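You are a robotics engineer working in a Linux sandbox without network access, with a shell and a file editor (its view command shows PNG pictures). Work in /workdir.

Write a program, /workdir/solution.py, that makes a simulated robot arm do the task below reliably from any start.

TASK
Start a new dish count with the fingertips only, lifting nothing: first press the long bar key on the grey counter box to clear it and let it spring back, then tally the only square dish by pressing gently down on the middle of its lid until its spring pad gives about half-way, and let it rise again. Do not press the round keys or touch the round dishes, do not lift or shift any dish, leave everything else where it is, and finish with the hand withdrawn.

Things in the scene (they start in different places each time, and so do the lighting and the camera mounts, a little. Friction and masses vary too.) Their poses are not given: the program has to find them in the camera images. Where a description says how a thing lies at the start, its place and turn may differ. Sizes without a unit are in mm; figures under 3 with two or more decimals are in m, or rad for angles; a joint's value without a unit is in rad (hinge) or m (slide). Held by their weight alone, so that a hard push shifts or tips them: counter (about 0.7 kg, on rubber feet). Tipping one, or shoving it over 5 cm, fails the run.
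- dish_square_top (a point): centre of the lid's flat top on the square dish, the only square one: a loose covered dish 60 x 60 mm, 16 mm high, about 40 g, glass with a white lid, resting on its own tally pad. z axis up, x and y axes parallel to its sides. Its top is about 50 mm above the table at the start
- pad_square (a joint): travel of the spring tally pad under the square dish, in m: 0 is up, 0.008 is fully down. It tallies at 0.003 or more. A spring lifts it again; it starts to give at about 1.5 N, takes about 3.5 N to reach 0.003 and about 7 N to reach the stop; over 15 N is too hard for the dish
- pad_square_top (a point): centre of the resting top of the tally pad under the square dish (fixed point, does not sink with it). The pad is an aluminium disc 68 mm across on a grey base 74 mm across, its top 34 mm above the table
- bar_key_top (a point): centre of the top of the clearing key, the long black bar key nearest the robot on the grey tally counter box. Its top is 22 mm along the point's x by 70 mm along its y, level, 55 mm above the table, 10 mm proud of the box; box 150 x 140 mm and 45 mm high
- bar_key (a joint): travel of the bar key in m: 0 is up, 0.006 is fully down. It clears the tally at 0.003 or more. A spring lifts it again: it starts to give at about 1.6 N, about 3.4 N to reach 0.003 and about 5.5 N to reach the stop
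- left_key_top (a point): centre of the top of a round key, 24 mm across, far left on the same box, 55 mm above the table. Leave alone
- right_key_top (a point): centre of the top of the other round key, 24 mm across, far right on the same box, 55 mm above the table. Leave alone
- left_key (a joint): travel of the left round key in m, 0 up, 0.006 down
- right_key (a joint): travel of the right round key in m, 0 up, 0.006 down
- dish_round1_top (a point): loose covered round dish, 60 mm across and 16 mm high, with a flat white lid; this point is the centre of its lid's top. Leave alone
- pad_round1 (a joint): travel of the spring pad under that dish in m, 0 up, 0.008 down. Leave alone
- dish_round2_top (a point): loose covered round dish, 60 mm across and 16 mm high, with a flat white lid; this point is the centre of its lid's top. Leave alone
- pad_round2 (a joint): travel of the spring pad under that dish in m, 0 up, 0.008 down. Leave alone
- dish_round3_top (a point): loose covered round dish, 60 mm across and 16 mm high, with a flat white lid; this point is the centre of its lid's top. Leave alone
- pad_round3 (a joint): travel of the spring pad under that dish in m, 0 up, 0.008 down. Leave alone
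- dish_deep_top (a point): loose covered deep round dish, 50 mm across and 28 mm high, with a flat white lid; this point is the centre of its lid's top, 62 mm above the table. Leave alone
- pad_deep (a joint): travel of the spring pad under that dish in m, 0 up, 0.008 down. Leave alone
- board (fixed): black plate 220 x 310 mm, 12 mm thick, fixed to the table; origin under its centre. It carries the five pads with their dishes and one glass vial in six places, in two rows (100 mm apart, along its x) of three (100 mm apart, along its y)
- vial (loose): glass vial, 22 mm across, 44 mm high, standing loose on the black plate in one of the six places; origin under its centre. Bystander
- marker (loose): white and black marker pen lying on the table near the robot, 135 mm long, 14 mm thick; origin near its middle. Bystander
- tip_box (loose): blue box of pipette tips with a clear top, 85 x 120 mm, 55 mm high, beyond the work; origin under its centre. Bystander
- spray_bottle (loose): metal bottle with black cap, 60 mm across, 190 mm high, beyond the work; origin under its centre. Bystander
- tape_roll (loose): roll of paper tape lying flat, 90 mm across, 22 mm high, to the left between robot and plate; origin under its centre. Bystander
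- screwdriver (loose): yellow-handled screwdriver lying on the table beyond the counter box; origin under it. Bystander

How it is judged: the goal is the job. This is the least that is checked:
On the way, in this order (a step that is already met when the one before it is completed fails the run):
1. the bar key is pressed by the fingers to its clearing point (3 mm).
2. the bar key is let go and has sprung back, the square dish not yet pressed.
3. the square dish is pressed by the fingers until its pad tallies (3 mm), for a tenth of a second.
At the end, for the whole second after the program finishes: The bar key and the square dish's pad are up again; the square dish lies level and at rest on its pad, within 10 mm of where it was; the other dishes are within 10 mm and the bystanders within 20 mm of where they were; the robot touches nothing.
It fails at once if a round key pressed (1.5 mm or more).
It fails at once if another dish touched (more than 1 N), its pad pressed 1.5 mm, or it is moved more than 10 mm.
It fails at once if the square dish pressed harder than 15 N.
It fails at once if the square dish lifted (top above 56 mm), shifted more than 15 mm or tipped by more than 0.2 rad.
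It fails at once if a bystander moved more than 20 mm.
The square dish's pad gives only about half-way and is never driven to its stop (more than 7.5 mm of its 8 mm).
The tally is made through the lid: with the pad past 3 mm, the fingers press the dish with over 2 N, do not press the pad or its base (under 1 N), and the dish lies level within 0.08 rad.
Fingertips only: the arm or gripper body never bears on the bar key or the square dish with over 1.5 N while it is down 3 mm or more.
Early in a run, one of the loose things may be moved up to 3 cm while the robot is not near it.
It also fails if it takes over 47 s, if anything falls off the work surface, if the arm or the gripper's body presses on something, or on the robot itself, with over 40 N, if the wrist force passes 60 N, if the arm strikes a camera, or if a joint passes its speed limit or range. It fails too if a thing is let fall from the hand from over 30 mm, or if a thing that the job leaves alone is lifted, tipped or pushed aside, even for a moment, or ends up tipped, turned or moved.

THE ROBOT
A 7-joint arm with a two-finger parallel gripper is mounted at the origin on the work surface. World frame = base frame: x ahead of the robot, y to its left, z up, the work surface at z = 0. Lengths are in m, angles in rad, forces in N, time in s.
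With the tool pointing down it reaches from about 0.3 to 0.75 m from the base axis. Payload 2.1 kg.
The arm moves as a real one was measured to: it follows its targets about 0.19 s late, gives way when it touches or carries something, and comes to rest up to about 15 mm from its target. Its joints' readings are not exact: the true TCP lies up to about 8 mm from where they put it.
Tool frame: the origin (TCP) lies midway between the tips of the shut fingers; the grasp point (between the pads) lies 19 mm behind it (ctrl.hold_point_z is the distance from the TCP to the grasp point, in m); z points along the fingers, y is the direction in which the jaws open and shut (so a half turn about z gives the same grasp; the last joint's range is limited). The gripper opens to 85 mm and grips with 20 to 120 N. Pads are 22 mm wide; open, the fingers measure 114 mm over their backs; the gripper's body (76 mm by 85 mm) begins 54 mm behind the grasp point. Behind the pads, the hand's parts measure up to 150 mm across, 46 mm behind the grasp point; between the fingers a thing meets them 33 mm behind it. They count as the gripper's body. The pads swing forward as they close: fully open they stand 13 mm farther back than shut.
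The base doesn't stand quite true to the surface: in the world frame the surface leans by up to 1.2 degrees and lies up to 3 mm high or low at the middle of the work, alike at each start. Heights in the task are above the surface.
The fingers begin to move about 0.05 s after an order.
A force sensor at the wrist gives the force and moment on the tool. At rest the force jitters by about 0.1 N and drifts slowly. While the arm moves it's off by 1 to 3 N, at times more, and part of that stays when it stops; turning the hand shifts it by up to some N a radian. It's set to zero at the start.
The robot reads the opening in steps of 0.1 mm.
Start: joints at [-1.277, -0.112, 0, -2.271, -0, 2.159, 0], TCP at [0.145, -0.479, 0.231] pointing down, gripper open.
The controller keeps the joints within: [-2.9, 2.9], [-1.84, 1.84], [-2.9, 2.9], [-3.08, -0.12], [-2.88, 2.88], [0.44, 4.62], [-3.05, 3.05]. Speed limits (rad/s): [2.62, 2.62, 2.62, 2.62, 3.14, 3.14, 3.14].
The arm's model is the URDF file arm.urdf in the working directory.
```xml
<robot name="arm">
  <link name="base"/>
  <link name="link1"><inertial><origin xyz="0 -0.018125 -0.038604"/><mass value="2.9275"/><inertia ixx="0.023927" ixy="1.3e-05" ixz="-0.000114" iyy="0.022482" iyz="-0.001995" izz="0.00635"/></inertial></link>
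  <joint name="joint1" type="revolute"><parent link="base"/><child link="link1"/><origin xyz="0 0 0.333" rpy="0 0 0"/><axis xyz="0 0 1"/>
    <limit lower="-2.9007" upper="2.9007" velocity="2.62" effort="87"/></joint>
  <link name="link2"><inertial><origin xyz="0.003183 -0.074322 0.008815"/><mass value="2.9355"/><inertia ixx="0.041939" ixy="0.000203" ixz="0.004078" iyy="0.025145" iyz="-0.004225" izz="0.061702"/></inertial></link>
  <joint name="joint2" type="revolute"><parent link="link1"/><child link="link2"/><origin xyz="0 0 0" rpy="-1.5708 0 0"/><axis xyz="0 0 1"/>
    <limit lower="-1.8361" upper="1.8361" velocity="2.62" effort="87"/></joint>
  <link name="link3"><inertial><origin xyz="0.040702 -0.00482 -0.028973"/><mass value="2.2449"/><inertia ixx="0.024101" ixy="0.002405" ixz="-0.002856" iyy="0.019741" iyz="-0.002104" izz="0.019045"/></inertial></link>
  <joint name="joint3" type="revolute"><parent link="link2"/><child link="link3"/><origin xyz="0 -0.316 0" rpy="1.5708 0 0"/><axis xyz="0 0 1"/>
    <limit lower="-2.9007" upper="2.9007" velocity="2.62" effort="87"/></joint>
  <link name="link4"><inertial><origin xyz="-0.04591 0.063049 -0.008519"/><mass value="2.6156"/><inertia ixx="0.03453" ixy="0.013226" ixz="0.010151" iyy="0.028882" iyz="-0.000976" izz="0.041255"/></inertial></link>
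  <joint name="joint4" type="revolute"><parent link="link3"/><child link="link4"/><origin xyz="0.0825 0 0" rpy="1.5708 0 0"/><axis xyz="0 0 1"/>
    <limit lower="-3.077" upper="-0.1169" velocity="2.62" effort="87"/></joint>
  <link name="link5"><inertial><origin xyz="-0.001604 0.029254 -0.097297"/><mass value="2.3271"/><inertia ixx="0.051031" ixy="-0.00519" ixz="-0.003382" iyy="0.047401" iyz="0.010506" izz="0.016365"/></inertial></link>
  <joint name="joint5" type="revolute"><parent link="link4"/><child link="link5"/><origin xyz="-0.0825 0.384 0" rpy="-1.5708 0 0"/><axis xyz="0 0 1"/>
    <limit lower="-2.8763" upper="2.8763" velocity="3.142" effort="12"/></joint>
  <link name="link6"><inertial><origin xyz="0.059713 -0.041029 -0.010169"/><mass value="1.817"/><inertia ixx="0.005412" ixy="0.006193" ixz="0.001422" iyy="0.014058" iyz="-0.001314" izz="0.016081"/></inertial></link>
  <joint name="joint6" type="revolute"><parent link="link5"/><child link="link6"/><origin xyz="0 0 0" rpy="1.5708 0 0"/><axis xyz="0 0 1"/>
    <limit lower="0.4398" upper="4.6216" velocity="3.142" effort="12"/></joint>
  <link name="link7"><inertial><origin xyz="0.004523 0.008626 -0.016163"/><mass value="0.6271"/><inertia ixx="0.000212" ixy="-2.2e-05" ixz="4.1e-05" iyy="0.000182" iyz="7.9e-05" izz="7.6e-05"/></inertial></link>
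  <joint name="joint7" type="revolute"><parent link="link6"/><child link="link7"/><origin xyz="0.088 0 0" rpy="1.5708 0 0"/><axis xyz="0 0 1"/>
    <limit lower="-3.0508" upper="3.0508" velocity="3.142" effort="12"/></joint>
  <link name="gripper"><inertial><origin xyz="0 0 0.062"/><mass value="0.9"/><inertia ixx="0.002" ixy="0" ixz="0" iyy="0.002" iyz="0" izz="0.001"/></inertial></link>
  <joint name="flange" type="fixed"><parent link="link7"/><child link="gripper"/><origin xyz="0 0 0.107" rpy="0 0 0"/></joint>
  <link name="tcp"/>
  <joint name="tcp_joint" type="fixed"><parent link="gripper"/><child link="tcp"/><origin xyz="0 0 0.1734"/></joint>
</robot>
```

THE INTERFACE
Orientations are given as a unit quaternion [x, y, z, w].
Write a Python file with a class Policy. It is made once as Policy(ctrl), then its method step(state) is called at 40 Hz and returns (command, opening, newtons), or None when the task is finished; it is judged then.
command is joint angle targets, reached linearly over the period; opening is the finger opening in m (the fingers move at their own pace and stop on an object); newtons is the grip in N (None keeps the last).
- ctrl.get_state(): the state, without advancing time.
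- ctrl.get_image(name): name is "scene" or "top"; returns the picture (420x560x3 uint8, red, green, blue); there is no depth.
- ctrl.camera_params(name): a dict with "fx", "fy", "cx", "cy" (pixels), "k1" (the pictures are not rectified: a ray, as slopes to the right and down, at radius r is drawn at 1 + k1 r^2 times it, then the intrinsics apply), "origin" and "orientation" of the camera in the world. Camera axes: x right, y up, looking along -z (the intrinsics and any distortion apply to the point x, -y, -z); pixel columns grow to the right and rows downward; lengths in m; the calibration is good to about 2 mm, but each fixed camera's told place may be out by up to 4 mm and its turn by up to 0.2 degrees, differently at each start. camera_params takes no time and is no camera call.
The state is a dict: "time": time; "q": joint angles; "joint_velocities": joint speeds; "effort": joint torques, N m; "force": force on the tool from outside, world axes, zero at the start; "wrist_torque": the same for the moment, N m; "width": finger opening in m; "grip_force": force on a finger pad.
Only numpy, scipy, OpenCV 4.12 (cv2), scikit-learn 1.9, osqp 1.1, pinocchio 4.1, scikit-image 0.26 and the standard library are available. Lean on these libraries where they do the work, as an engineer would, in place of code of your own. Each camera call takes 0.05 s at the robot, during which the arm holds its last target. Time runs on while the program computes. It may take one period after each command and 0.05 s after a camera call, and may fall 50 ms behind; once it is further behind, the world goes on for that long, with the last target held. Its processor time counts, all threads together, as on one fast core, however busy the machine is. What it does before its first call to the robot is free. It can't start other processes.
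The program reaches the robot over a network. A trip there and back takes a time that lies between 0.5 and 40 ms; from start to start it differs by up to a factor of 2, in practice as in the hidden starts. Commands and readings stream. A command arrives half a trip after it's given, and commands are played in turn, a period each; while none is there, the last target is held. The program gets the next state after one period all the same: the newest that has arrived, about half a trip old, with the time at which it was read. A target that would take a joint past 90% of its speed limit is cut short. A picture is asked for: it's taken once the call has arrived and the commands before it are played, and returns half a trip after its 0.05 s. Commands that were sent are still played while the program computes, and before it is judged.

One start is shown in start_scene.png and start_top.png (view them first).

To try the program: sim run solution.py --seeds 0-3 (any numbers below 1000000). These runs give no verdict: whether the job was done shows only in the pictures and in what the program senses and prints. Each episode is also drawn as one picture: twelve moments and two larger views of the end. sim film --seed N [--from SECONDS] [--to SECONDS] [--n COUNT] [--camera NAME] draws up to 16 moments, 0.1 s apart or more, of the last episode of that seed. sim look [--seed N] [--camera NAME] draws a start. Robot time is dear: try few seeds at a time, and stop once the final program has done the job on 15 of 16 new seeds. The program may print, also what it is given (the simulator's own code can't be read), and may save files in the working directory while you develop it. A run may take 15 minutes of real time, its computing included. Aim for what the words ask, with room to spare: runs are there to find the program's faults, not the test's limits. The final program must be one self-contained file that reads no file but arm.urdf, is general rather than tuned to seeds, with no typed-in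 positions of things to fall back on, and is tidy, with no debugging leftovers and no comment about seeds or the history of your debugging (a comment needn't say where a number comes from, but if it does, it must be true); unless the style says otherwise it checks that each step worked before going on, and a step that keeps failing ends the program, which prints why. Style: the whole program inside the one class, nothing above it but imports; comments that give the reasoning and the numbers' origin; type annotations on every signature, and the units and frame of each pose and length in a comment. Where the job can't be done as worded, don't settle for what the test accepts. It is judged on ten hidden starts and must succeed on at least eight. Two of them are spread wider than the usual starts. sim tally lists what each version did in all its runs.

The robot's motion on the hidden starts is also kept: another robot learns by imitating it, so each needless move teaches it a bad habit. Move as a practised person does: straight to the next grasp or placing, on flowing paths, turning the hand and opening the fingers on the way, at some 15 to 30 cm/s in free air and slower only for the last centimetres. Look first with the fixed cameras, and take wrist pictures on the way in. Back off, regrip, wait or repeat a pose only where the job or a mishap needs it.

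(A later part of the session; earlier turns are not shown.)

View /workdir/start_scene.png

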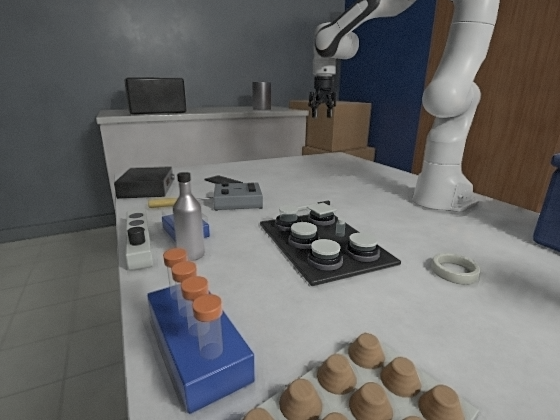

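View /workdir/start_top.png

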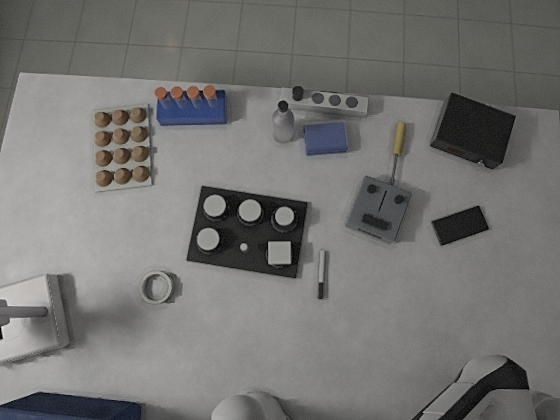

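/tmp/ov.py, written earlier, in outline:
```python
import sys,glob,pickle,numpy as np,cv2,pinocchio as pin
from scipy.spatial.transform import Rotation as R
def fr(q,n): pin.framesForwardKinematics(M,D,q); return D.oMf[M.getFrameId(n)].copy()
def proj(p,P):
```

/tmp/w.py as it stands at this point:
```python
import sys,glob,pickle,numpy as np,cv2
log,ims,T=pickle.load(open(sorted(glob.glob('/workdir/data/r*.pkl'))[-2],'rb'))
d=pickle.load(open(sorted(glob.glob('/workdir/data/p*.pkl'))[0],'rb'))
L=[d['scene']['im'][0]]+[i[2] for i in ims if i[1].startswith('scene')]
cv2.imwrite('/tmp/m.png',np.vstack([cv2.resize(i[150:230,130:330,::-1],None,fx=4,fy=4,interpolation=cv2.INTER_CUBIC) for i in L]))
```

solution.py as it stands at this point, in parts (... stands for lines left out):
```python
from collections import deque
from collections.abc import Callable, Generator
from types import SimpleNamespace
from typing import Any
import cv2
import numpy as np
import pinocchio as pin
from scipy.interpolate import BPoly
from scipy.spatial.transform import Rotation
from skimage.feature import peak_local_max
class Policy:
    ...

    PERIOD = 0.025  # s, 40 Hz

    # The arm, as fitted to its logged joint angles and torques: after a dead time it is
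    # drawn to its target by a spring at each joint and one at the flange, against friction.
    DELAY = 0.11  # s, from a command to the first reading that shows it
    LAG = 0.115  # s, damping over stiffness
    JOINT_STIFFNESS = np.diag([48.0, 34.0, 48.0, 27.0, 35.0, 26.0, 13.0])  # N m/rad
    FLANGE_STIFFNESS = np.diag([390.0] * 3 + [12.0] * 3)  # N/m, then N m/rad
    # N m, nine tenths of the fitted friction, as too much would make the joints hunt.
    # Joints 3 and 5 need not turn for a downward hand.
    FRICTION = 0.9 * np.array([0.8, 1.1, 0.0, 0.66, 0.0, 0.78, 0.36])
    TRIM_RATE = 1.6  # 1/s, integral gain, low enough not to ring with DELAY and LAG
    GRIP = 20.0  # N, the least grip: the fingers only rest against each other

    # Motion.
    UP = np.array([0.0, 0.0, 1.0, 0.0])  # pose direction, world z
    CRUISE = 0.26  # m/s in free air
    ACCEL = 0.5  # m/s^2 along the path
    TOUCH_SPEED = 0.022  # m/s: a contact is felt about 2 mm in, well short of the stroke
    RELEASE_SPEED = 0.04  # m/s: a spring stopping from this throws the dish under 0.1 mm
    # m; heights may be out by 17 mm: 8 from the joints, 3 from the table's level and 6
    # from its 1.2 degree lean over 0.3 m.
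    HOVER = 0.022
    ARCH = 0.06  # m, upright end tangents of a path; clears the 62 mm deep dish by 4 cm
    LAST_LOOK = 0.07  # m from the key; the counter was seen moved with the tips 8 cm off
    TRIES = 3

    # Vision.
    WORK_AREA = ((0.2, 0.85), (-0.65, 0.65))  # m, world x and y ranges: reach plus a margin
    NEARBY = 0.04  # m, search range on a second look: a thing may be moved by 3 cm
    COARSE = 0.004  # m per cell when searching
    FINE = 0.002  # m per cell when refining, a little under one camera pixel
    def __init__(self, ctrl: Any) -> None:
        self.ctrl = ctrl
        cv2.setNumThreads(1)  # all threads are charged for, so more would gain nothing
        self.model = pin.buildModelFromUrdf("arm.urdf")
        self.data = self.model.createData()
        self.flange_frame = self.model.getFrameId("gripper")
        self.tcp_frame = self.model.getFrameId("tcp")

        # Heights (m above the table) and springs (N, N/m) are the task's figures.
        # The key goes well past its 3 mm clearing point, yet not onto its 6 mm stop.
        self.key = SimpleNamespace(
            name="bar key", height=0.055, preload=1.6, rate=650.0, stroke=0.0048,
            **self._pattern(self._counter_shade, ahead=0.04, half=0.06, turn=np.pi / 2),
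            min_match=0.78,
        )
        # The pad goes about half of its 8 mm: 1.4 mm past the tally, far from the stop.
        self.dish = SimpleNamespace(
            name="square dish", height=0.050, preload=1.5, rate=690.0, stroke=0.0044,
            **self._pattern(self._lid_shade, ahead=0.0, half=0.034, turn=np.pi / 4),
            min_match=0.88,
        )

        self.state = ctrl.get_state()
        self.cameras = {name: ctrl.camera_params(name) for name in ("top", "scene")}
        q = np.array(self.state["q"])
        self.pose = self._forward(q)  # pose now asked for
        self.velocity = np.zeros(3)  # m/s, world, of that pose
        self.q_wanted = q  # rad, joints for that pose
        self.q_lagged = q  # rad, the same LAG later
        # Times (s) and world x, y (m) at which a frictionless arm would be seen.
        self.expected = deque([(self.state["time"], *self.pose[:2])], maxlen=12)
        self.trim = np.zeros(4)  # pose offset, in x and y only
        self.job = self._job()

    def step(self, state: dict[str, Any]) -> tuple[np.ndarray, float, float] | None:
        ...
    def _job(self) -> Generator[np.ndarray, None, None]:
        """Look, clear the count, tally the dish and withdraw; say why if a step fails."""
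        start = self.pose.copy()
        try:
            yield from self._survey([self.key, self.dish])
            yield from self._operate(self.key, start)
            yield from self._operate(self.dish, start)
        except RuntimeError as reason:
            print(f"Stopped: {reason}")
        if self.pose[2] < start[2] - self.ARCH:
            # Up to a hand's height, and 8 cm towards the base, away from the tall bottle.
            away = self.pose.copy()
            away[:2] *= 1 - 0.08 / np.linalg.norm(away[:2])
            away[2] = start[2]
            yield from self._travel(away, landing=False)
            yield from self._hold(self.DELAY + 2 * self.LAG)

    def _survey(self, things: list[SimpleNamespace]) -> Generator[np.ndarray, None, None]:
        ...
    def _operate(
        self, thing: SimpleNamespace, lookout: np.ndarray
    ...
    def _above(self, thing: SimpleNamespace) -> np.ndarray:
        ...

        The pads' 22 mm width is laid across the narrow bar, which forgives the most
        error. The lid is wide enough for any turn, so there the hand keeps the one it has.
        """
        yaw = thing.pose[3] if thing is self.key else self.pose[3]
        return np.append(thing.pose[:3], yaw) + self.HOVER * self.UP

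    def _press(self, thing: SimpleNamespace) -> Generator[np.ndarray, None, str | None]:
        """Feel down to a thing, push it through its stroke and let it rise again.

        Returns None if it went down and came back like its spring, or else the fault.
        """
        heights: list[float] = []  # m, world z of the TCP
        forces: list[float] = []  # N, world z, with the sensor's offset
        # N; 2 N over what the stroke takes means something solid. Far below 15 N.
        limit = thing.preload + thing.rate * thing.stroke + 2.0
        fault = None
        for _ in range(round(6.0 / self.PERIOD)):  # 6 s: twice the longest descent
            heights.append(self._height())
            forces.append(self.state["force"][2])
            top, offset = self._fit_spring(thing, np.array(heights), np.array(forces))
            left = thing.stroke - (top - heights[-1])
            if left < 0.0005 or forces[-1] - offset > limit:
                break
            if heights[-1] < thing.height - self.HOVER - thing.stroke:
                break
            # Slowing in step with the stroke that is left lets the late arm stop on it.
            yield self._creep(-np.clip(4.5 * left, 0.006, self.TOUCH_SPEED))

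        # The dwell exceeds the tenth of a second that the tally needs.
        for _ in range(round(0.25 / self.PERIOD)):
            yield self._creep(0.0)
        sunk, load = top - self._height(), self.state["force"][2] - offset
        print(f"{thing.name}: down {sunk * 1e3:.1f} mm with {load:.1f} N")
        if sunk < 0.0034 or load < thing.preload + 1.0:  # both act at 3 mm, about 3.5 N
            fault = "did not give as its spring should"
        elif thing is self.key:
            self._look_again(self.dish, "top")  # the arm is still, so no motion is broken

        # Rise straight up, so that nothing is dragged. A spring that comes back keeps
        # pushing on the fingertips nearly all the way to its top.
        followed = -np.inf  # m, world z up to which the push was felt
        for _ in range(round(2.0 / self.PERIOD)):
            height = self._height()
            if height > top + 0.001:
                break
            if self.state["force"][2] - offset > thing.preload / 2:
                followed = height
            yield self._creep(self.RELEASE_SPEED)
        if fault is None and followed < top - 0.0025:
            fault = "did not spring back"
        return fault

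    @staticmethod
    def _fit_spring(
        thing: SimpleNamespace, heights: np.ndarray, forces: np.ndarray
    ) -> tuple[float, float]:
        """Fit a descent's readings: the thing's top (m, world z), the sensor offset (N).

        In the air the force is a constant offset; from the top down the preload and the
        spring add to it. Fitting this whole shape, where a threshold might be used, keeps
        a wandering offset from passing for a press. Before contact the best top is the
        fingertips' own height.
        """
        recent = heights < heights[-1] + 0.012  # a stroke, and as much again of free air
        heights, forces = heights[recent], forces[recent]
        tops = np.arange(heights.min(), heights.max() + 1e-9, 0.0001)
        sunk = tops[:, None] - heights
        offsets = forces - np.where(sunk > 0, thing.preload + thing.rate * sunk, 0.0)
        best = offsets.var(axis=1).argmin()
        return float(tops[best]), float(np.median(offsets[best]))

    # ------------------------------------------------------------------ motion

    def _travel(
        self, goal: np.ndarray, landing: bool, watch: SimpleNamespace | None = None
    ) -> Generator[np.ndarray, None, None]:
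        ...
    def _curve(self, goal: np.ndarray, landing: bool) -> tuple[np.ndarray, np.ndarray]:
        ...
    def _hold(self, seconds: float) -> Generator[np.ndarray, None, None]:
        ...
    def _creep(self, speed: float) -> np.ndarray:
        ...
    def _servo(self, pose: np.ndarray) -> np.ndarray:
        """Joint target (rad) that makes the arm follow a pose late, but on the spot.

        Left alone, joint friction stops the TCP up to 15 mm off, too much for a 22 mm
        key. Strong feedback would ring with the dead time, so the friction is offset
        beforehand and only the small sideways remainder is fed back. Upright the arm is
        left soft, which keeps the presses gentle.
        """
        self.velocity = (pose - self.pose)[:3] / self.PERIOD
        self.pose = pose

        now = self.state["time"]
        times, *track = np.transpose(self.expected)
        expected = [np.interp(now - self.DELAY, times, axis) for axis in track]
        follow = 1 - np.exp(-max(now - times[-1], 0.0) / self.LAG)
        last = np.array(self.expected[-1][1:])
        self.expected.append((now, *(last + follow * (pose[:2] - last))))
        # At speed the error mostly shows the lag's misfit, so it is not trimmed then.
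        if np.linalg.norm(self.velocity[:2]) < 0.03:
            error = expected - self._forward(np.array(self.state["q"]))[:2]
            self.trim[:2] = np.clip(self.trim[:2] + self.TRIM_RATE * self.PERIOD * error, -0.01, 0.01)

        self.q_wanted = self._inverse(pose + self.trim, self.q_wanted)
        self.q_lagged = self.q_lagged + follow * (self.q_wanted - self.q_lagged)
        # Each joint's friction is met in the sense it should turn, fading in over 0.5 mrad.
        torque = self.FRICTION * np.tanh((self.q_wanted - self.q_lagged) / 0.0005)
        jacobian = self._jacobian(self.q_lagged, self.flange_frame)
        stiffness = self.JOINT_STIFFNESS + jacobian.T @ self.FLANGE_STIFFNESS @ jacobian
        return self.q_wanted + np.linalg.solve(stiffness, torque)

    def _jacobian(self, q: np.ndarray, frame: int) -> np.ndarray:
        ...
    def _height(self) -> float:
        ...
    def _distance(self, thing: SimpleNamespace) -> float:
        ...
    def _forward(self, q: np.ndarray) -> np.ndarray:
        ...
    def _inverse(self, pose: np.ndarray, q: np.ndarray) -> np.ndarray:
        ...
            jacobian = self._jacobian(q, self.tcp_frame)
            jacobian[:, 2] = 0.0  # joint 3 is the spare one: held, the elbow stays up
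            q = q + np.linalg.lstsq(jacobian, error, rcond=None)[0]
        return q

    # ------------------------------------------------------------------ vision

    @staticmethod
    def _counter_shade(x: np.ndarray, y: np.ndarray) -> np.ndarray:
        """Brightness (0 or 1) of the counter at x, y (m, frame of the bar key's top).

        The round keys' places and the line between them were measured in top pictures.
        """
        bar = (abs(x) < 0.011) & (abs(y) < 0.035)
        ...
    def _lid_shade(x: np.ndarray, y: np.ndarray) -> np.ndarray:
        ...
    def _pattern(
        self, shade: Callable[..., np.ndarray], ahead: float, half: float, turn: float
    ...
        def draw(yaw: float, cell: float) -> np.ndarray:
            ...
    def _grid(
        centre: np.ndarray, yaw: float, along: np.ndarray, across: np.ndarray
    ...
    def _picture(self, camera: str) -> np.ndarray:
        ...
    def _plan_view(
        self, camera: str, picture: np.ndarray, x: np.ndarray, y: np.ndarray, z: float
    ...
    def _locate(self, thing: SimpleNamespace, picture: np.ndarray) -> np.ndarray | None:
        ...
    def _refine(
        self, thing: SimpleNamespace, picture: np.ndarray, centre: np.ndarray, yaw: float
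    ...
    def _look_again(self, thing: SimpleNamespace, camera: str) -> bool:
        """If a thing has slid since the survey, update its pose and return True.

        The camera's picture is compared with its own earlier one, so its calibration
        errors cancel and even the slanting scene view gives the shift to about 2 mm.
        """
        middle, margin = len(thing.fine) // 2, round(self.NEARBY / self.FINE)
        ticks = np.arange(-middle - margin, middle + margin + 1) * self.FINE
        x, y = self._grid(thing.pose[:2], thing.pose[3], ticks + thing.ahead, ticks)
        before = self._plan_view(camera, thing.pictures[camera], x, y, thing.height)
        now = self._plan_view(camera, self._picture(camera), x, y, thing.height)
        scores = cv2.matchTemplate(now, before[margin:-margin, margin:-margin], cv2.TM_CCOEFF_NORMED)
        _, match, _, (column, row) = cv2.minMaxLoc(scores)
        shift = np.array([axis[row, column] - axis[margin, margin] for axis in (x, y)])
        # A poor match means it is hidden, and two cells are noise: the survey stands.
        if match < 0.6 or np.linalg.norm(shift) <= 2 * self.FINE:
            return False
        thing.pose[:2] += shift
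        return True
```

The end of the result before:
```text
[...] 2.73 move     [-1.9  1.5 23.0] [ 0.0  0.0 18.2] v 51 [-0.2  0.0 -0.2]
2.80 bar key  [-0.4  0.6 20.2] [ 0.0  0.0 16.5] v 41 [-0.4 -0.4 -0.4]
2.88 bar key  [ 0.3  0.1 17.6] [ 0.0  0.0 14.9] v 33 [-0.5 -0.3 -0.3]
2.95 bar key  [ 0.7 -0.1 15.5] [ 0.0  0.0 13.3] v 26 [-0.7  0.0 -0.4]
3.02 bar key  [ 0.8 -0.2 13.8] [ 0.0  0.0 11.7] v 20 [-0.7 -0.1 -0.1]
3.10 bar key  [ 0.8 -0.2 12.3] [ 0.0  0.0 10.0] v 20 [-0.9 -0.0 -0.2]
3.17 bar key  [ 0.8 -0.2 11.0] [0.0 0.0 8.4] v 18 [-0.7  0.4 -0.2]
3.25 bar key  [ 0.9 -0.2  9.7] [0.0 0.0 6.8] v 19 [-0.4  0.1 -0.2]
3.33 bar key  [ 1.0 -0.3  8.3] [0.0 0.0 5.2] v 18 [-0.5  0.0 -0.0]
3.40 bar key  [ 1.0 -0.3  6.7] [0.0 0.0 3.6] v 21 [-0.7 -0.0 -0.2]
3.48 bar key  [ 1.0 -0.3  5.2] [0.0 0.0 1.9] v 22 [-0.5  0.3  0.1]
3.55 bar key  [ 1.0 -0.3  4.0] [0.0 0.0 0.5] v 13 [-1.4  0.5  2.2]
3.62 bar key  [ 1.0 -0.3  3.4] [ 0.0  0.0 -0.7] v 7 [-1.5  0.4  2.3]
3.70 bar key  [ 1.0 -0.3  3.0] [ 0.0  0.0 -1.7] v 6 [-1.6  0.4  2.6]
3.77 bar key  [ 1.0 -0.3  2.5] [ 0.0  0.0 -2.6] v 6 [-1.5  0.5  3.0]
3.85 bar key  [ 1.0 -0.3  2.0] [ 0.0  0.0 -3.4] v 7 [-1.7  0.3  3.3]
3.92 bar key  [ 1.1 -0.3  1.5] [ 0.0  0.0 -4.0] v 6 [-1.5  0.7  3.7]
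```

```bash
cd /workdir; cat > /tmp/ds.py <<'E'
import sys; sys.path.insert(0,'/tmp')
from ov import *
o=[]
for f in sorted(glob.glob('/workdir/data/r*.pkl'))[1:]:
    log,ims,T=pickle.load(open(f,'rb')); S=[i for i in ims if i[1].startswith('scene')]; a,b=S[0][2],S[-1][2]; cam=S[0][3]
    G=lambda im:(im if im.ndim==2 else cv2.cvtColor(im,cv2.COLOR_RGB2GRAY))
    A,B=[crop(G(i),cam,T['dish'][:3],6,[])[100:320,100:400,0] for i in(a,b)]
    w=cv2.findTransformECC(A[50:170,40:260].astype('f4'),B.astype('f4'),np.array([[1,0,40],[0,1,50]],'f4'),cv2.MOTION_TRANSLATION,(3,50,1e-5),None,3)
    print(round(w[0],3),'px shift',np.round((w[1][:,2]-[40,50])/6,2)); o.append(np.vstack([A,B,cv2.absdiff(A,B)*2]))
cv2.imwrite('/tmp/m.png',np.hstack(o[-6:]))
E
python3 /tmp/ds.py
cat > /tmp/ed4.py <<'E'
s=open('solution.py').read()
def between(a,b,new):
    global s
    i=s.index(a); j=s.index(b,i) if b else len(s); s=s[:i]+new+s[j:]
def rep(a,b):
    global s
    assert s.count(a)==1,a; s=s.replace(a,b)
rep("    JOINT_STIFFNESS = np.diag([48.0, 34.0, 48.0, 27.0, 35.0, 26.0, 13.0])  # N m/rad\n","    # N m/rad; joint 5 stood still in the log, so its figure is a guess between the others.\n    JOINT_STIFFNESS = np.diag([48.0, 34.0, 48.0, 27.0, 35.0, 26.0, 13.0])\n")
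rep("a contact is felt about 2 mm in, well short of the stroke","the arm runs on 2.4 mm within DELAY, half a stroke")
rep("upright end tangents of a path; clears the 62 mm deep dish by 4 cm","end tangents of a path: they arch it well over the 62 mm deep dish")
rep("m from the key; the counter was seen moved with the tips 8 cm off","m from the key; as filmed, the counter can be moved till about 8 cm")
rep("# Up to a hand's height, and 8 cm","# Up to the starting height, and 8 cm")
rep('''        # The key goes well past''','''        # Each min_match lies between the correlations of true and of false fits in sample
        # pictures: 0.86 and 0.72 for the key, 0.94 and 0.84 (round lids) for the dish.
        # The key goes well past''')
rep('''        tops = np.arange(heights.min(), heights.max() + 1e-9, 0.0001)
''','''        # Candidates every 0.1 mm. The first 2 mm count as air, which anchors the offset.
        tops = heights.min() + np.arange(0.0, max(np.ptp(heights) - 0.002, 0.0001), 0.0001)
''')
between("    def _press(","    @staticmethod\n    def _fit_spring",'''    def _press(self, thing: SimpleNamespace) -> Generator[np.ndarray, None, str | None]:
        """Push a thing through its stroke and let it rise again.

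        Returns None if it went down and came back like its spring, or else the fault.
        """
        top, offset = yield from self._push(thing)
        yield from self._hold(0.25)  # the arm settles; the tally needs a tenth of a second
        sunk, load = top - self._height(), self.state["force"][2] - offset
        print(f"The {thing.name} went down {sunk * 1e3:.1f} mm under {load:.1f} N.")
        # Both springs act at 3 mm; the force only has to confirm that one was there.
        pressed = sunk > 0.0034 and load > thing.preload + 1.0
        if pressed and thing is self.key:
            self._look_again(self.dish, "top")  # the arm is still, so no motion is broken

        followed = yield from self._release(thing, top, offset)
        if not pressed:
            return "did not give as its spring should"
        if followed < top - 0.0025:  # it must at least be felt back above its 3 mm point
            return "did not spring back"
        if self.state["force"][2] - offset > load / 2:
            return "still seems to push after the fingers have left it"
        return None

    def _push(self, thing: SimpleNamespace) -> Generator[np.ndarray, None, tuple[float, float]]:
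        """Feel straight down to a thing and on through its stroke.

        Returns its top at rest (m, world z) and the force sensor's offset (N, world z).
        """
        heights: list[float] = []  # m, world z of the TCP
        forces: list[float] = []  # N, world z
        # N; 2 N over what the stroke takes means something solid. Far below 15 N.
        limit = thing.preload + thing.rate * thing.stroke + 2.0
        floor = thing.height - self.HOVER - thing.stroke  # m, world z: nothing is there
        for _ in range(round(6.0 / self.PERIOD)):  # 6 s: twice the longest descent
            heights.append(self._height())
            forces.append(self.state["force"][2])
            top, offset = self._fit_spring(thing, np.array(heights), np.array(forces))
            left = thing.stroke - (top - heights[-1])
            # The late arm coasts the last half millimetre.
            if left < 0.0005 or forces[-1] - offset > limit or heights[-1] < floor:
                break
            # Slowing in step with the stroke left, at about 1 / (DELAY + LAG), avoids
            # overshoot; the least speed keeps the joints from sticking.
            yield self._creep(-np.clip(4.5 * left, 0.006, self.TOUCH_SPEED))
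        return top, offset

    def _release(
        self, thing: SimpleNamespace, top: float, offset: float
    ) -> Generator[np.ndarray, None, float]:
        """Rise straight up, dragging nothing, to 1 mm above a thing's top (m, world z).

        A spring that comes back keeps pushing on the fingertips. Returns the height
        (m, world z) up to which that was felt over the sensor's offset (N).
        """
        followed = -np.inf
        for _ in range(round(2.0 / self.PERIOD)):  # 2 s: a stroke takes about half a second
            height = self._height()
            if height > top + 0.001:
                break
            if self.state["force"][2] - offset > thing.preload / 2:
                followed = height
            yield self._creep(self.RELEASE_SPEED)
        return followed

''')
rep("            self.trim[:2] = np.clip(self.trim[:2] + self.TRIM_RATE * self.PERIOD * error, -0.01, 0.01)\n","            self.trim[:2] += self.TRIM_RATE * self.PERIOD * error\n            self.trim = np.clip(self.trim, -0.01, 0.01)  # m, no wind-up if the hand is held\n")
rep("        scores = cv2.matchTemplate(now, before[margin:-margin, margin:-margin], cv2.TM_CCOEFF_NORMED)\n","        template = before[margin:-margin, margin:-margin]\n        scores = cv2.matchTemplate(now, template, cv2.TM_CCOEFF_NORMED)\n")
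open('solution.py','w').write(s)
E
python3 /tmp/ed4.py; awk 'length>100' solution.py; cat solution.py
```

View /tmp/m.png

```text
0.974 px shift [-0.04  0.25]
0.994 px shift [0.11 0.29]
0.991 px shift [-0.08  0.23]
0.989 px shift [-0.28  0.2 ]
0.988 px shift [-0.06  0.08]
0.985 px shift [-0.35  0.14]
0.994 px shift [-0.35  0.13]
0.993 px shift [0.03 0.38]
from collections import deque
from collections.abc import Callable, Generator
from types import SimpleNamespace
from typing import Any

import cv2
import numpy as np
import pinocchio as pin
from scipy.interpolate import BPoly
from scipy.spatial.transform import Rotation
from skimage.feature import peak_local_max


class Policy:
    """Press the counter's bar key, then the square dish, with the shut fingertips.

    The top camera gives each place to press. Its height is too uncertain to press by,
    so it is felt: the wrist force shows where the spring begins to give, and the joint
    readings measure the stroke from there.

    Units are m, rad, N and s. A "pose" is [x, y, z, yaw] in the world frame; for the
    hand it is the TCP, fingers pointing down, with yaw the heading of the tool's x axis.
    Motions are generators that yield one joint target per control period.
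    """

    PERIOD = 0.025  # s, 40 Hz

    # The arm, as fitted to its logged joint angles and torques: after a dead time it is
    # drawn to its target by a spring at each joint and one at the flange, against friction.
    DELAY = 0.11  # s, from a command to the first reading that shows it
    LAG = 0.115  # s, damping over stiffness
    # N m/rad; joint 5 stood still in the log, so its figure is a guess between the others.
    JOINT_STIFFNESS = np.diag([48.0, 34.0, 48.0, 27.0, 35.0, 26.0, 13.0])
    FLANGE_STIFFNESS = np.diag([390.0] * 3 + [12.0] * 3)  # N/m, then N m/rad
    # N m, nine tenths of the fitted friction, as too much would make the joints hunt.
    # Joints 3 and 5 need not turn for a downward hand.
    FRICTION = 0.9 * np.array([0.8, 1.1, 0.0, 0.66, 0.0, 0.78, 0.36])
    TRIM_RATE = 1.6  # 1/s, integral gain, low enough not to ring with DELAY and LAG
    GRIP = 20.0  # N, the least grip: the fingers only rest against each other

    # Motion.
    UP = np.array([0.0, 0.0, 1.0, 0.0])  # pose direction, world z
    CRUISE = 0.26  # m/s in free air
    ACCEL = 0.5  # m/s^2 along the path
    TOUCH_SPEED = 0.022  # m/s: the arm runs on 2.4 mm within DELAY, half a stroke
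    RELEASE_SPEED = 0.04  # m/s: a spring stopping from this throws the dish under 0.1 mm
    # m; heights may be out by 17 mm: 8 from the joints, 3 from the table's level and 6
    # from its 1.2 degree lean over 0.3 m.
    HOVER = 0.022
    ARCH = 0.06  # m, end tangents of a path: they arch it well over the 62 mm deep dish
    LAST_LOOK = 0.07  # m from the key; as filmed, the counter can be moved till about 8 cm
    TRIES = 3

    # Vision.
    WORK_AREA = ((0.2, 0.85), (-0.65, 0.65))  # m, world x and y ranges: reach plus a margin
    NEARBY = 0.04  # m, search range on a second look: a thing may be moved by 3 cm
    COARSE = 0.004  # m per cell when searching
    FINE = 0.002  # m per cell when refining, a little under one camera pixel

    def __init__(self, ctrl: Any) -> None:
        self.ctrl = ctrl
        cv2.setNumThreads(1)  # all threads are charged for, so more would gain nothing
        self.model = pin.buildModelFromUrdf("arm.urdf")
        self.data = self.model.createData()
        self.flange_frame = self.model.getFrameId("gripper")
        self.tcp_frame = self.model.getFrameId("tcp")

        # Heights (m above the table) and springs (N, N/m) are the task's figures.
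        # Each min_match lies between the correlations of true and of false fits in sample
        # pictures: 0.86 and 0.72 for the key, 0.94 and 0.84 (round lids) for the dish.
        # The key goes well past its 3 mm clearing point, yet not onto its 6 mm stop.
        self.key = SimpleNamespace(
            name="bar key", height=0.055, preload=1.6, rate=650.0, stroke=0.0048,
            **self._pattern(self._counter_shade, ahead=0.04, half=0.06, turn=np.pi / 2),
            min_match=0.78,
        )
        # The pad goes about half of its 8 mm: 1.4 mm past the tally, far from the stop.
        self.dish = SimpleNamespace(
            name="square dish", height=0.050, preload=1.5, rate=690.0, stroke=0.0044,
            **self._pattern(self._lid_shade, ahead=0.0, half=0.034, turn=np.pi / 4),
            min_match=0.88,
        )

        self.state = ctrl.get_state()
        self.cameras = {name: ctrl.camera_params(name) for name in ("top", "scene")}
        q = np.array(self.state["q"])
        self.pose = self._forward(q)  # pose now asked for
        self.velocity = np.zeros(3)  # m/s, world, of that pose
        self.q_wanted = q  # rad, joints for that pose
        self.q_lagged = q  # rad, the same LAG later
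        # Times (s) and world x, y (m) at which a frictionless arm would be seen.
        self.expected = deque([(self.state["time"], *self.pose[:2])], maxlen=12)
        self.trim = np.zeros(4)  # pose offset, in x and y only
        self.job = self._job()

    def step(self, state: dict[str, Any]) -> tuple[np.ndarray, float, float] | None:
        """Give the next joint target (rad). The fingers shut on the way and stay shut."""
        self.state = state
        target = next(self.job, None)
        return None if target is None else (target, 0.0, self.GRIP)

    # ------------------------------------------------------------------ the job

    def _job(self) -> Generator[np.ndarray, None, None]:
        """Look, clear the count, tally the dish and withdraw; say why if a step fails."""
        start = self.pose.copy()
        try:
            yield from self._survey([self.key, self.dish])
            yield from self._operate(self.key, start)
            yield from self._operate(self.dish, start)
        except RuntimeError as reason:
            print(f"Stopped: {reason}")
        if self.pose[2] < start[2] - self.ARCH:
            # Up to the starting height, and 8 cm towards the base, away from the tall bottle.
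            away = self.pose.copy()
            away[:2] *= 1 - 0.08 / np.linalg.norm(away[:2])
            away[2] = start[2]
            yield from self._travel(away, landing=False)
            yield from self._hold(self.DELAY + 2 * self.LAG)

    def _survey(self, things: list[SimpleNamespace]) -> Generator[np.ndarray, None, None]:
        """Set each thing's pose from the top camera, and keep the pictures it was in."""
        for _ in range(self.TRIES):
            pictures = {camera: self._picture(camera) for camera in self.cameras}
            for thing in things:
                thing.pose, thing.pictures = self._locate(thing, pictures["top"]), pictures
            missing = [thing.name for thing in things if thing.pose is None]
            if not missing:
                return
            yield from self._hold(0.3)
        raise RuntimeError(f"the top camera does not show the {' or the '.join(missing)}")

    def _operate(
        self, thing: SimpleNamespace, lookout: np.ndarray
    ) -> Generator[np.ndarray, None, None]:
        """Press and release a thing. Lookout: a hand pose that leaves the work in view."""
        for attempt in range(self.TRIES):
            if attempt:
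                yield from self._travel(lookout, landing=False)
                yield from self._hold(self.DELAY + 2 * self.LAG)
                yield from self._survey([thing])
            # The counter is checked at the last moment, as it may be moved till then.
            watch = thing if thing is self.key else None
            yield from self._travel(self._above(thing), landing=True, watch=watch)
            fault = yield from self._press(thing)
            if fault is None:
                return
            print(f"The {thing.name} {fault}.")
        raise RuntimeError(f"the {thing.name} could not be worked in {self.TRIES} tries")

    def _above(self, thing: SimpleNamespace) -> np.ndarray:
        """Hand pose HOVER above a thing.

        The pads' 22 mm width is laid across the narrow bar, which forgives the most
        error. The lid is wide enough for any turn, so there the hand keeps the one it has.
        """
        yaw = thing.pose[3] if thing is self.key else self.pose[3]
        return np.append(thing.pose[:3], yaw) + self.HOVER * self.UP

    def _press(self, thing: SimpleNamespace) -> Generator[np.ndarray, None, str | None]:
        """Push a thing through its stroke and let it rise again.

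        Returns None if it went down and came back like its spring, or else the fault.
        """
        top, offset = yield from self._push(thing)
        yield from self._hold(0.25)  # the arm settles; the tally needs a tenth of a second
        sunk, load = top - self._height(), self.state["force"][2] - offset
        print(f"The {thing.name} went down {sunk * 1e3:.1f} mm under {load:.1f} N.")
        # Both springs act at 3 mm; the force only has to confirm that one was there.
        pressed = sunk > 0.0034 and load > thing.preload + 1.0
        if pressed and thing is self.key:
            self._look_again(self.dish, "top")  # the arm is still, so no motion is broken

        followed = yield from self._release(thing, top, offset)
        if not pressed:
            return "did not give as its spring should"
        if followed < top - 0.0025:  # it must at least be felt back above its 3 mm point
            return "did not spring back"
        if self.state["force"][2] - offset > load / 2:
            return "still seems to push after the fingers have left it"
        return None

    def _push(self, thing: SimpleNamespace) -> Generator[np.ndarray, None, tuple[float, float]]:
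        """Feel straight down to a thing and on through its stroke.

        Returns its top at rest (m, world z) and the force sensor's offset (N, world z).
        """
        heights: list[float] = []  # m, world z of the TCP
        forces: list[float] = []  # N, world z
        # N; 2 N over what the stroke takes means something solid. Far below 15 N.
        limit = thing.preload + thing.rate * thing.stroke + 2.0
        floor = thing.height - self.HOVER - thing.stroke  # m, world z: nothing is there
        for _ in range(round(6.0 / self.PERIOD)):  # 6 s: twice the longest descent
            heights.append(self._height())
            forces.append(self.state["force"][2])
            top, offset = self._fit_spring(thing, np.array(heights), np.array(forces))
            left = thing.stroke - (top - heights[-1])
            # The late arm coasts the last half millimetre.
            if left < 0.0005 or forces[-1] - offset > limit or heights[-1] < floor:
                break
            # Slowing in step with the stroke left, at about 1 / (DELAY + LAG), avoids
            # overshoot; the least speed keeps the joints from sticking.
            yield self._creep(-np.clip(4.5 * left, 0.006, self.TOUCH_SPEED))
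        return top, offset

    def _release(
        self, thing: SimpleNamespace, top: float, offset: float
    ) -> Generator[np.ndarray, None, float]:
        """Rise straight up, dragging nothing, to 1 mm above a thing's top (m, world z).

        A spring that comes back keeps pushing on the fingertips. Returns the height
        (m, world z) up to which that was felt over the sensor's offset (N).
        """
        followed = -np.inf
        for _ in range(round(2.0 / self.PERIOD)):  # 2 s: a stroke takes about half a second
            height = self._height()
            if height > top + 0.001:
                break
            if self.state["force"][2] - offset > thing.preload / 2:
                followed = height
            yield self._creep(self.RELEASE_SPEED)
        return followed

    @staticmethod
    def _fit_spring(
        thing: SimpleNamespace, heights: np.ndarray, forces: np.ndarray
    ) -> tuple[float, float]:
        """Fit a descent's readings: the thing's top (m, world z), the sensor offset (N).

        In the air the force is a constant offset; from the top down the preload and the
        spring add to it. Fitting this whole shape, where a threshold might be used, keeps
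        a wandering offset from passing for a press. Before contact the best top is the
        fingertips' own height.
        """
        recent = heights < heights[-1] + 0.012  # a stroke, and as much again of free air
        heights, forces = heights[recent], forces[recent]
        # Candidates every 0.1 mm. The first 2 mm count as air, which anchors the offset.
        tops = heights.min() + np.arange(0.0, max(np.ptp(heights) - 0.002, 0.0001), 0.0001)
        sunk = tops[:, None] - heights
        offsets = forces - np.where(sunk > 0, thing.preload + thing.rate * sunk, 0.0)
        best = offsets.var(axis=1).argmin()
        return float(tops[best]), float(np.median(offsets[best]))

    # ------------------------------------------------------------------ motion

    def _travel(
        self, goal: np.ndarray, landing: bool, watch: SimpleNamespace | None = None
    ) -> Generator[np.ndarray, None, None]:
        """Sweep to a goal pose on one curve, turning the hand on the way.

        A landing ends downward at the touching speed, any other move at rest. A watched
        thing is looked at once more on the way, and the curve bends to it if it has moved.
        """
        lengths, poses = self._curve(goal, landing)
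        speed, done = float(np.linalg.norm(self.velocity)), 0.0
        end_speed = self.TOUCH_SPEED if landing else 0.0
        while done < lengths[-1]:
            if watch is not None and self._distance(watch) < self.LAST_LOOK:
                # By now the wrist hides the counter from the top camera.
                if self._look_again(watch, "scene"):
                    lengths, poses = self._curve(self._above(watch), landing)
                    done = 0.0
                watch = None
            left = lengths[-1] - done
            braking = np.sqrt(end_speed**2 + self.ACCEL * left)  # half the acceleration
            speed = min(self.CRUISE, speed + self.ACCEL * self.PERIOD, braking)
            done += speed * self.PERIOD
            yield self._servo(np.array([np.interp(done, lengths, axis) for axis in poses.T]))
        # The arm trails the pose asked for; let it come down to the hover height too.
        while landing and self._height() > goal[2]:
            yield self._creep(-self.TOUCH_SPEED)

    def _curve(self, goal: np.ndarray, landing: bool) -> tuple[np.ndarray, np.ndarray]:
        """Bezier curve from the present pose to a goal pose: arc lengths (m) and poses.

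        It sets out along the present velocity, which is straight up after a press.
        """
        span = goal - self.pose
        speed = np.linalg.norm(self.velocity)
        reach = min(self.ARCH, np.linalg.norm(span[:3]) / 3)
        out = np.append(self.velocity / speed * reach, 0.0) if speed > 0.005 else span / 5
        over = goal + reach * self.UP if landing else goal - span / 5
        points = np.array([self.pose, self.pose + out, self.pose + 1.5 * out, over, over, goal])
        poses = BPoly(points[:, None], [0, 1])(np.linspace(0, 1, 200))
        steps = np.linalg.norm(np.diff(poses[:, :3], axis=0), axis=1)
        return np.append(0.0, np.cumsum(steps)), poses

    def _hold(self, seconds: float) -> Generator[np.ndarray, None, None]:
        """Keep asking for the present pose."""
        for _ in range(round(seconds / self.PERIOD)):
            yield self._servo(self.pose)

    def _creep(self, speed: float) -> np.ndarray:
        """Joint target (rad) for one period's upright motion at a speed (m/s, world z)."""
        return self._servo(self.pose + speed * self.PERIOD * self.UP)

    def _servo(self, pose: np.ndarray) -> np.ndarray:
        """Joint target (rad) that makes the arm follow a pose late, but on the spot.

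        Left alone, joint friction stops the TCP up to 15 mm off, too much for a 22 mm
        key. Strong feedback would ring with the dead time, so the friction is offset
        beforehand and only the small sideways remainder is fed back. Upright the arm is
        left soft, which keeps the presses gentle.
        """
        self.velocity = (pose - self.pose)[:3] / self.PERIOD
        self.pose = pose

        now = self.state["time"]
        times, *track = np.transpose(self.expected)
        expected = [np.interp(now - self.DELAY, times, axis) for axis in track]
        follow = 1 - np.exp(-max(now - times[-1], 0.0) / self.LAG)
        last = np.array(self.expected[-1][1:])
        self.expected.append((now, *(last + follow * (pose[:2] - last))))
        # At speed the error mostly shows the lag's misfit, so it is not trimmed then.
        if np.linalg.norm(self.velocity[:2]) < 0.03:
            error = expected - self._forward(np.array(self.state["q"]))[:2]
            self.trim[:2] += self.TRIM_RATE * self.PERIOD * error
            self.trim = np.clip(self.trim, -0.01, 0.01)  # m, no wind-up if the hand is held

        self.q_wanted = self._inverse(pose + self.trim, self.q_wanted)
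        self.q_lagged = self.q_lagged + follow * (self.q_wanted - self.q_lagged)
        # Each joint's friction is met in the sense it should turn, fading in over 0.5 mrad.
        torque = self.FRICTION * np.tanh((self.q_wanted - self.q_lagged) / 0.0005)
        jacobian = self._jacobian(self.q_lagged, self.flange_frame)
        stiffness = self.JOINT_STIFFNESS + jacobian.T @ self.FLANGE_STIFFNESS @ jacobian
        return self.q_wanted + np.linalg.solve(stiffness, torque)

    def _jacobian(self, q: np.ndarray, frame: int) -> np.ndarray:
        """Jacobian of a frame at joint angles q (rad), in world axes."""
        return pin.computeFrameJacobian(self.model, self.data, q, frame, pin.LOCAL_WORLD_ALIGNED)

    def _height(self) -> float:
        """World z of the TCP (m) by the joint readings."""
        return float(self._forward(np.array(self.state["q"]))[2])

    def _distance(self, thing: SimpleNamespace) -> float:
        """Distance (m) from the TCP, by the joint readings, to a thing's top."""
        return float(np.linalg.norm((self._forward(np.array(self.state["q"])) - thing.pose)[:3]))

    def _forward(self, q: np.ndarray) -> np.ndarray:
        """Hand pose for joint angles (rad)."""
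        pin.framesForwardKinematics(self.model, self.data, q)
        tcp = self.data.oMf[self.tcp_frame]
        return np.append(tcp.translation, np.arctan2(tcp.rotation[1, 0], tcp.rotation[0, 0]))

    def _inverse(self, pose: np.ndarray, q: np.ndarray) -> np.ndarray:
        """Joint angles (rad) for a hand pose, by Newton steps from nearby angles q."""
        turn = Rotation.from_euler("xz", [np.pi, pose[3]]).as_matrix()
        for _ in range(3):
            pin.framesForwardKinematics(self.model, self.data, q)
            tcp = self.data.oMf[self.tcp_frame]
            error = np.append(pose[:3] - tcp.translation, pin.log3(turn @ tcp.rotation.T))
            jacobian = self._jacobian(q, self.tcp_frame)
            jacobian[:, 2] = 0.0  # joint 3 is the spare one: held, the elbow stays up
            q = q + np.linalg.lstsq(jacobian, error, rcond=None)[0]
        return q

    # ------------------------------------------------------------------ vision

    @staticmethod
    def _counter_shade(x: np.ndarray, y: np.ndarray) -> np.ndarray:
        """Brightness (0 or 1) of the counter at x, y (m, frame of the bar key's top).

        The round keys' places and the line between them were measured in top pictures.
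        """
        bar = (abs(x) < 0.011) & (abs(y) < 0.035)
        round_keys = np.hypot(x - 0.086, abs(y) - 0.04) < 0.012
        line = (abs(x - 0.066) < 0.032) & (abs(y) < 0.0015)
        return ~(bar | round_keys | line)

    @staticmethod
    def _lid_shade(x: np.ndarray, y: np.ndarray) -> np.ndarray:
        """Brightness (0 or 1) of the white lid on the black plate at x, y (m, lid frame)."""
        return (abs(x) < 0.03) & (abs(y) < 0.03)

    def _pattern(
        self, shade: Callable[..., np.ndarray], ahead: float, half: float, turn: float
    ) -> dict[str, Any]:
        """Templates of a thing: coarse ones for world yaws within +-turn (rad), one fine.

        Each is a square of half side `half` (m) centred `ahead` (m) along the thing's x.
        Rows run along x and columns along y, as in _plan_view.
        """

        def draw(yaw: float, cell: float) -> np.ndarray:
            """The template at a yaw (rad) with cells of a size (m)."""
            size = 2 * round(half / cell) + 1
            ticks = (np.arange(4 * size) - (4 * size - 1) / 2) * cell / 4  # oversampled
            x, y = self._grid(np.array([ahead, 0.0]), -yaw, ticks, ticks)
            sharp = shade(x, y).astype(np.float32)
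            small = cv2.resize(sharp, (size, size), interpolation=cv2.INTER_AREA)
            return cv2.GaussianBlur(small, (0, 0), 0.0015 / cell)  # half a pixel of blur

        yaws = np.arange(-turn, turn, np.radians(10))
        coarse, fine = [draw(yaw, self.COARSE) for yaw in yaws], draw(0.0, self.FINE)
        return {"ahead": ahead, "yaws": yaws, "coarse": coarse, "fine": fine}

    @staticmethod
    def _grid(
        centre: np.ndarray, yaw: float, along: np.ndarray, across: np.ndarray
    ) -> tuple[np.ndarray, np.ndarray]:
        """x and y (m) of a grid of ticks (m) turned by yaw (rad) and put at centre (m)."""
        a, b = np.meshgrid(along, across, indexing="ij")
        cos, sin = np.cos(yaw), np.sin(yaw)
        return centre[0] + cos * a - sin * b, centre[1] + sin * a + cos * b

    def _picture(self, camera: str) -> np.ndarray:
        """A grey picture from a camera."""
        return cv2.cvtColor(self.ctrl.get_image(camera), cv2.COLOR_RGB2GRAY).astype(np.float32)

    def _plan_view(
        self, camera: str, picture: np.ndarray, x: np.ndarray, y: np.ndarray, z: float
    ) -> np.ndarray:
        """A picture's brightness at world points x, y on the level z (m): true to scale."""
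        lens = self.cameras[camera]
        rays = np.stack([x, y, np.full_like(x, z)], axis=-1) - lens["origin"]
        rays = rays @ Rotation.from_quat(lens["orientation"]).as_matrix()
        right, down = -rays[..., 0] / rays[..., 2], rays[..., 1] / rays[..., 2]
        bulge = 1 + lens["k1"] * (right**2 + down**2)
        columns = (lens["cx"] + lens["fx"] * right * bulge).astype(np.float32)
        rows = (lens["cy"] + lens["fy"] * down * bulge).astype(np.float32)
        return cv2.remap(picture, columns, rows, cv2.INTER_LINEAR, borderMode=cv2.BORDER_REPLICATE)

    def _locate(self, thing: SimpleNamespace, picture: np.ndarray) -> np.ndarray | None:
        """Pose of a thing's top in a top picture, or None if it is not there.

        Normalised correlation does not depend on the lighting's strength. The coarse
        search only nominates six places, at least 6 cells apart; the closest fine fit wins.
        """
        xs, ys = (np.arange(*limits, self.COARSE) for limits in self.WORK_AREA)
        x, y = np.meshgrid(xs, ys, indexing="ij")
        view = self._plan_view("top", picture, x, y, thing.height)
        scores = np.array([cv2.matchTemplate(view, t, cv2.TM_CCOEFF_NORMED) for t in thing.coarse])
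        peaks = peak_local_max(scores.max(axis=0), 6, num_peaks=6, exclude_border=False)
        middle = len(thing.coarse[0]) // 2
        found, best = None, thing.min_match
        for row, column in peaks:
            centre = np.array([xs[row + middle], ys[column + middle]])
            yaw = thing.yaws[scores[:, row, column].argmax()]
            match, pose = self._refine(thing, picture, centre, yaw)
            if match > best:
                found, best = pose, match
        return found

    def _refine(
        self, thing: SimpleNamespace, picture: np.ndarray, centre: np.ndarray, yaw: float
    ) -> tuple[float, np.ndarray | None]:
        """Fit the fine template near a centre (m, world) and yaw (rad): correlation, pose."""
        middle, margin = len(thing.fine) // 2, 6  # cells; the margin is room to slide in
        ticks = np.arange(-middle - margin, middle + margin + 1) * self.FINE
        x, y = self._grid(centre, yaw, ticks, ticks)
        patch = self._plan_view("top", picture, x, y, thing.height)
        warp = np.array([[1, 0, margin], [0, 1, margin]], np.float32)
        stop = (cv2.TERM_CRITERIA_COUNT | cv2.TERM_CRITERIA_EPS, 20, 1e-4)
        try:
            match, warp = cv2.findTransformECC(
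                thing.fine, patch, warp, cv2.MOTION_EUCLIDEAN, stop, None, 3
            )
        except cv2.error:  # raised when nothing in the patch resembles the template
            return 0.0, None
        origin = warp @ [middle, middle - thing.ahead / self.FINE, 1]  # column, row
        across, along = (origin - middle - margin) * self.FINE
        x, y = self._grid(centre, yaw, along, across)
        yaw -= np.arctan2(warp[1, 0], warp[0, 0])
        return match, np.array([x.item(), y.item(), thing.height, yaw])

    def _look_again(self, thing: SimpleNamespace, camera: str) -> bool:
        """If a thing has slid since the survey, update its pose and return True.

        The camera's picture is compared with its own earlier one, so its calibration
        errors cancel and even the slanting scene view gives the shift to about 2 mm.
        """
        middle, margin = len(thing.fine) // 2, round(self.NEARBY / self.FINE)
        ticks = np.arange(-middle - margin, middle + margin + 1) * self.FINE
        x, y = self._grid(thing.pose[:2], thing.pose[3], ticks + thing.ahead, ticks)
        before = self._plan_view(camera, thing.pictures[camera], x, y, thing.height)
        now = self._plan_view(camera, self._picture(camera), x, y, thing.height)
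        template = before[margin:-margin, margin:-margin]
        scores = cv2.matchTemplate(now, template, cv2.TM_CCOEFF_NORMED)
        _, match, _, (column, row) = cv2.minMaxLoc(scores)
        shift = np.array([axis[row, column] - axis[margin, margin] for axis in (x, y)])
        # A poor match means it is hidden, and two cells are noise: the survey stands.
        if match < 0.6 or np.linalg.norm(shift) <= 2 * self.FINE:
            return False
        thing.pose[:2] += shift
        return True
```

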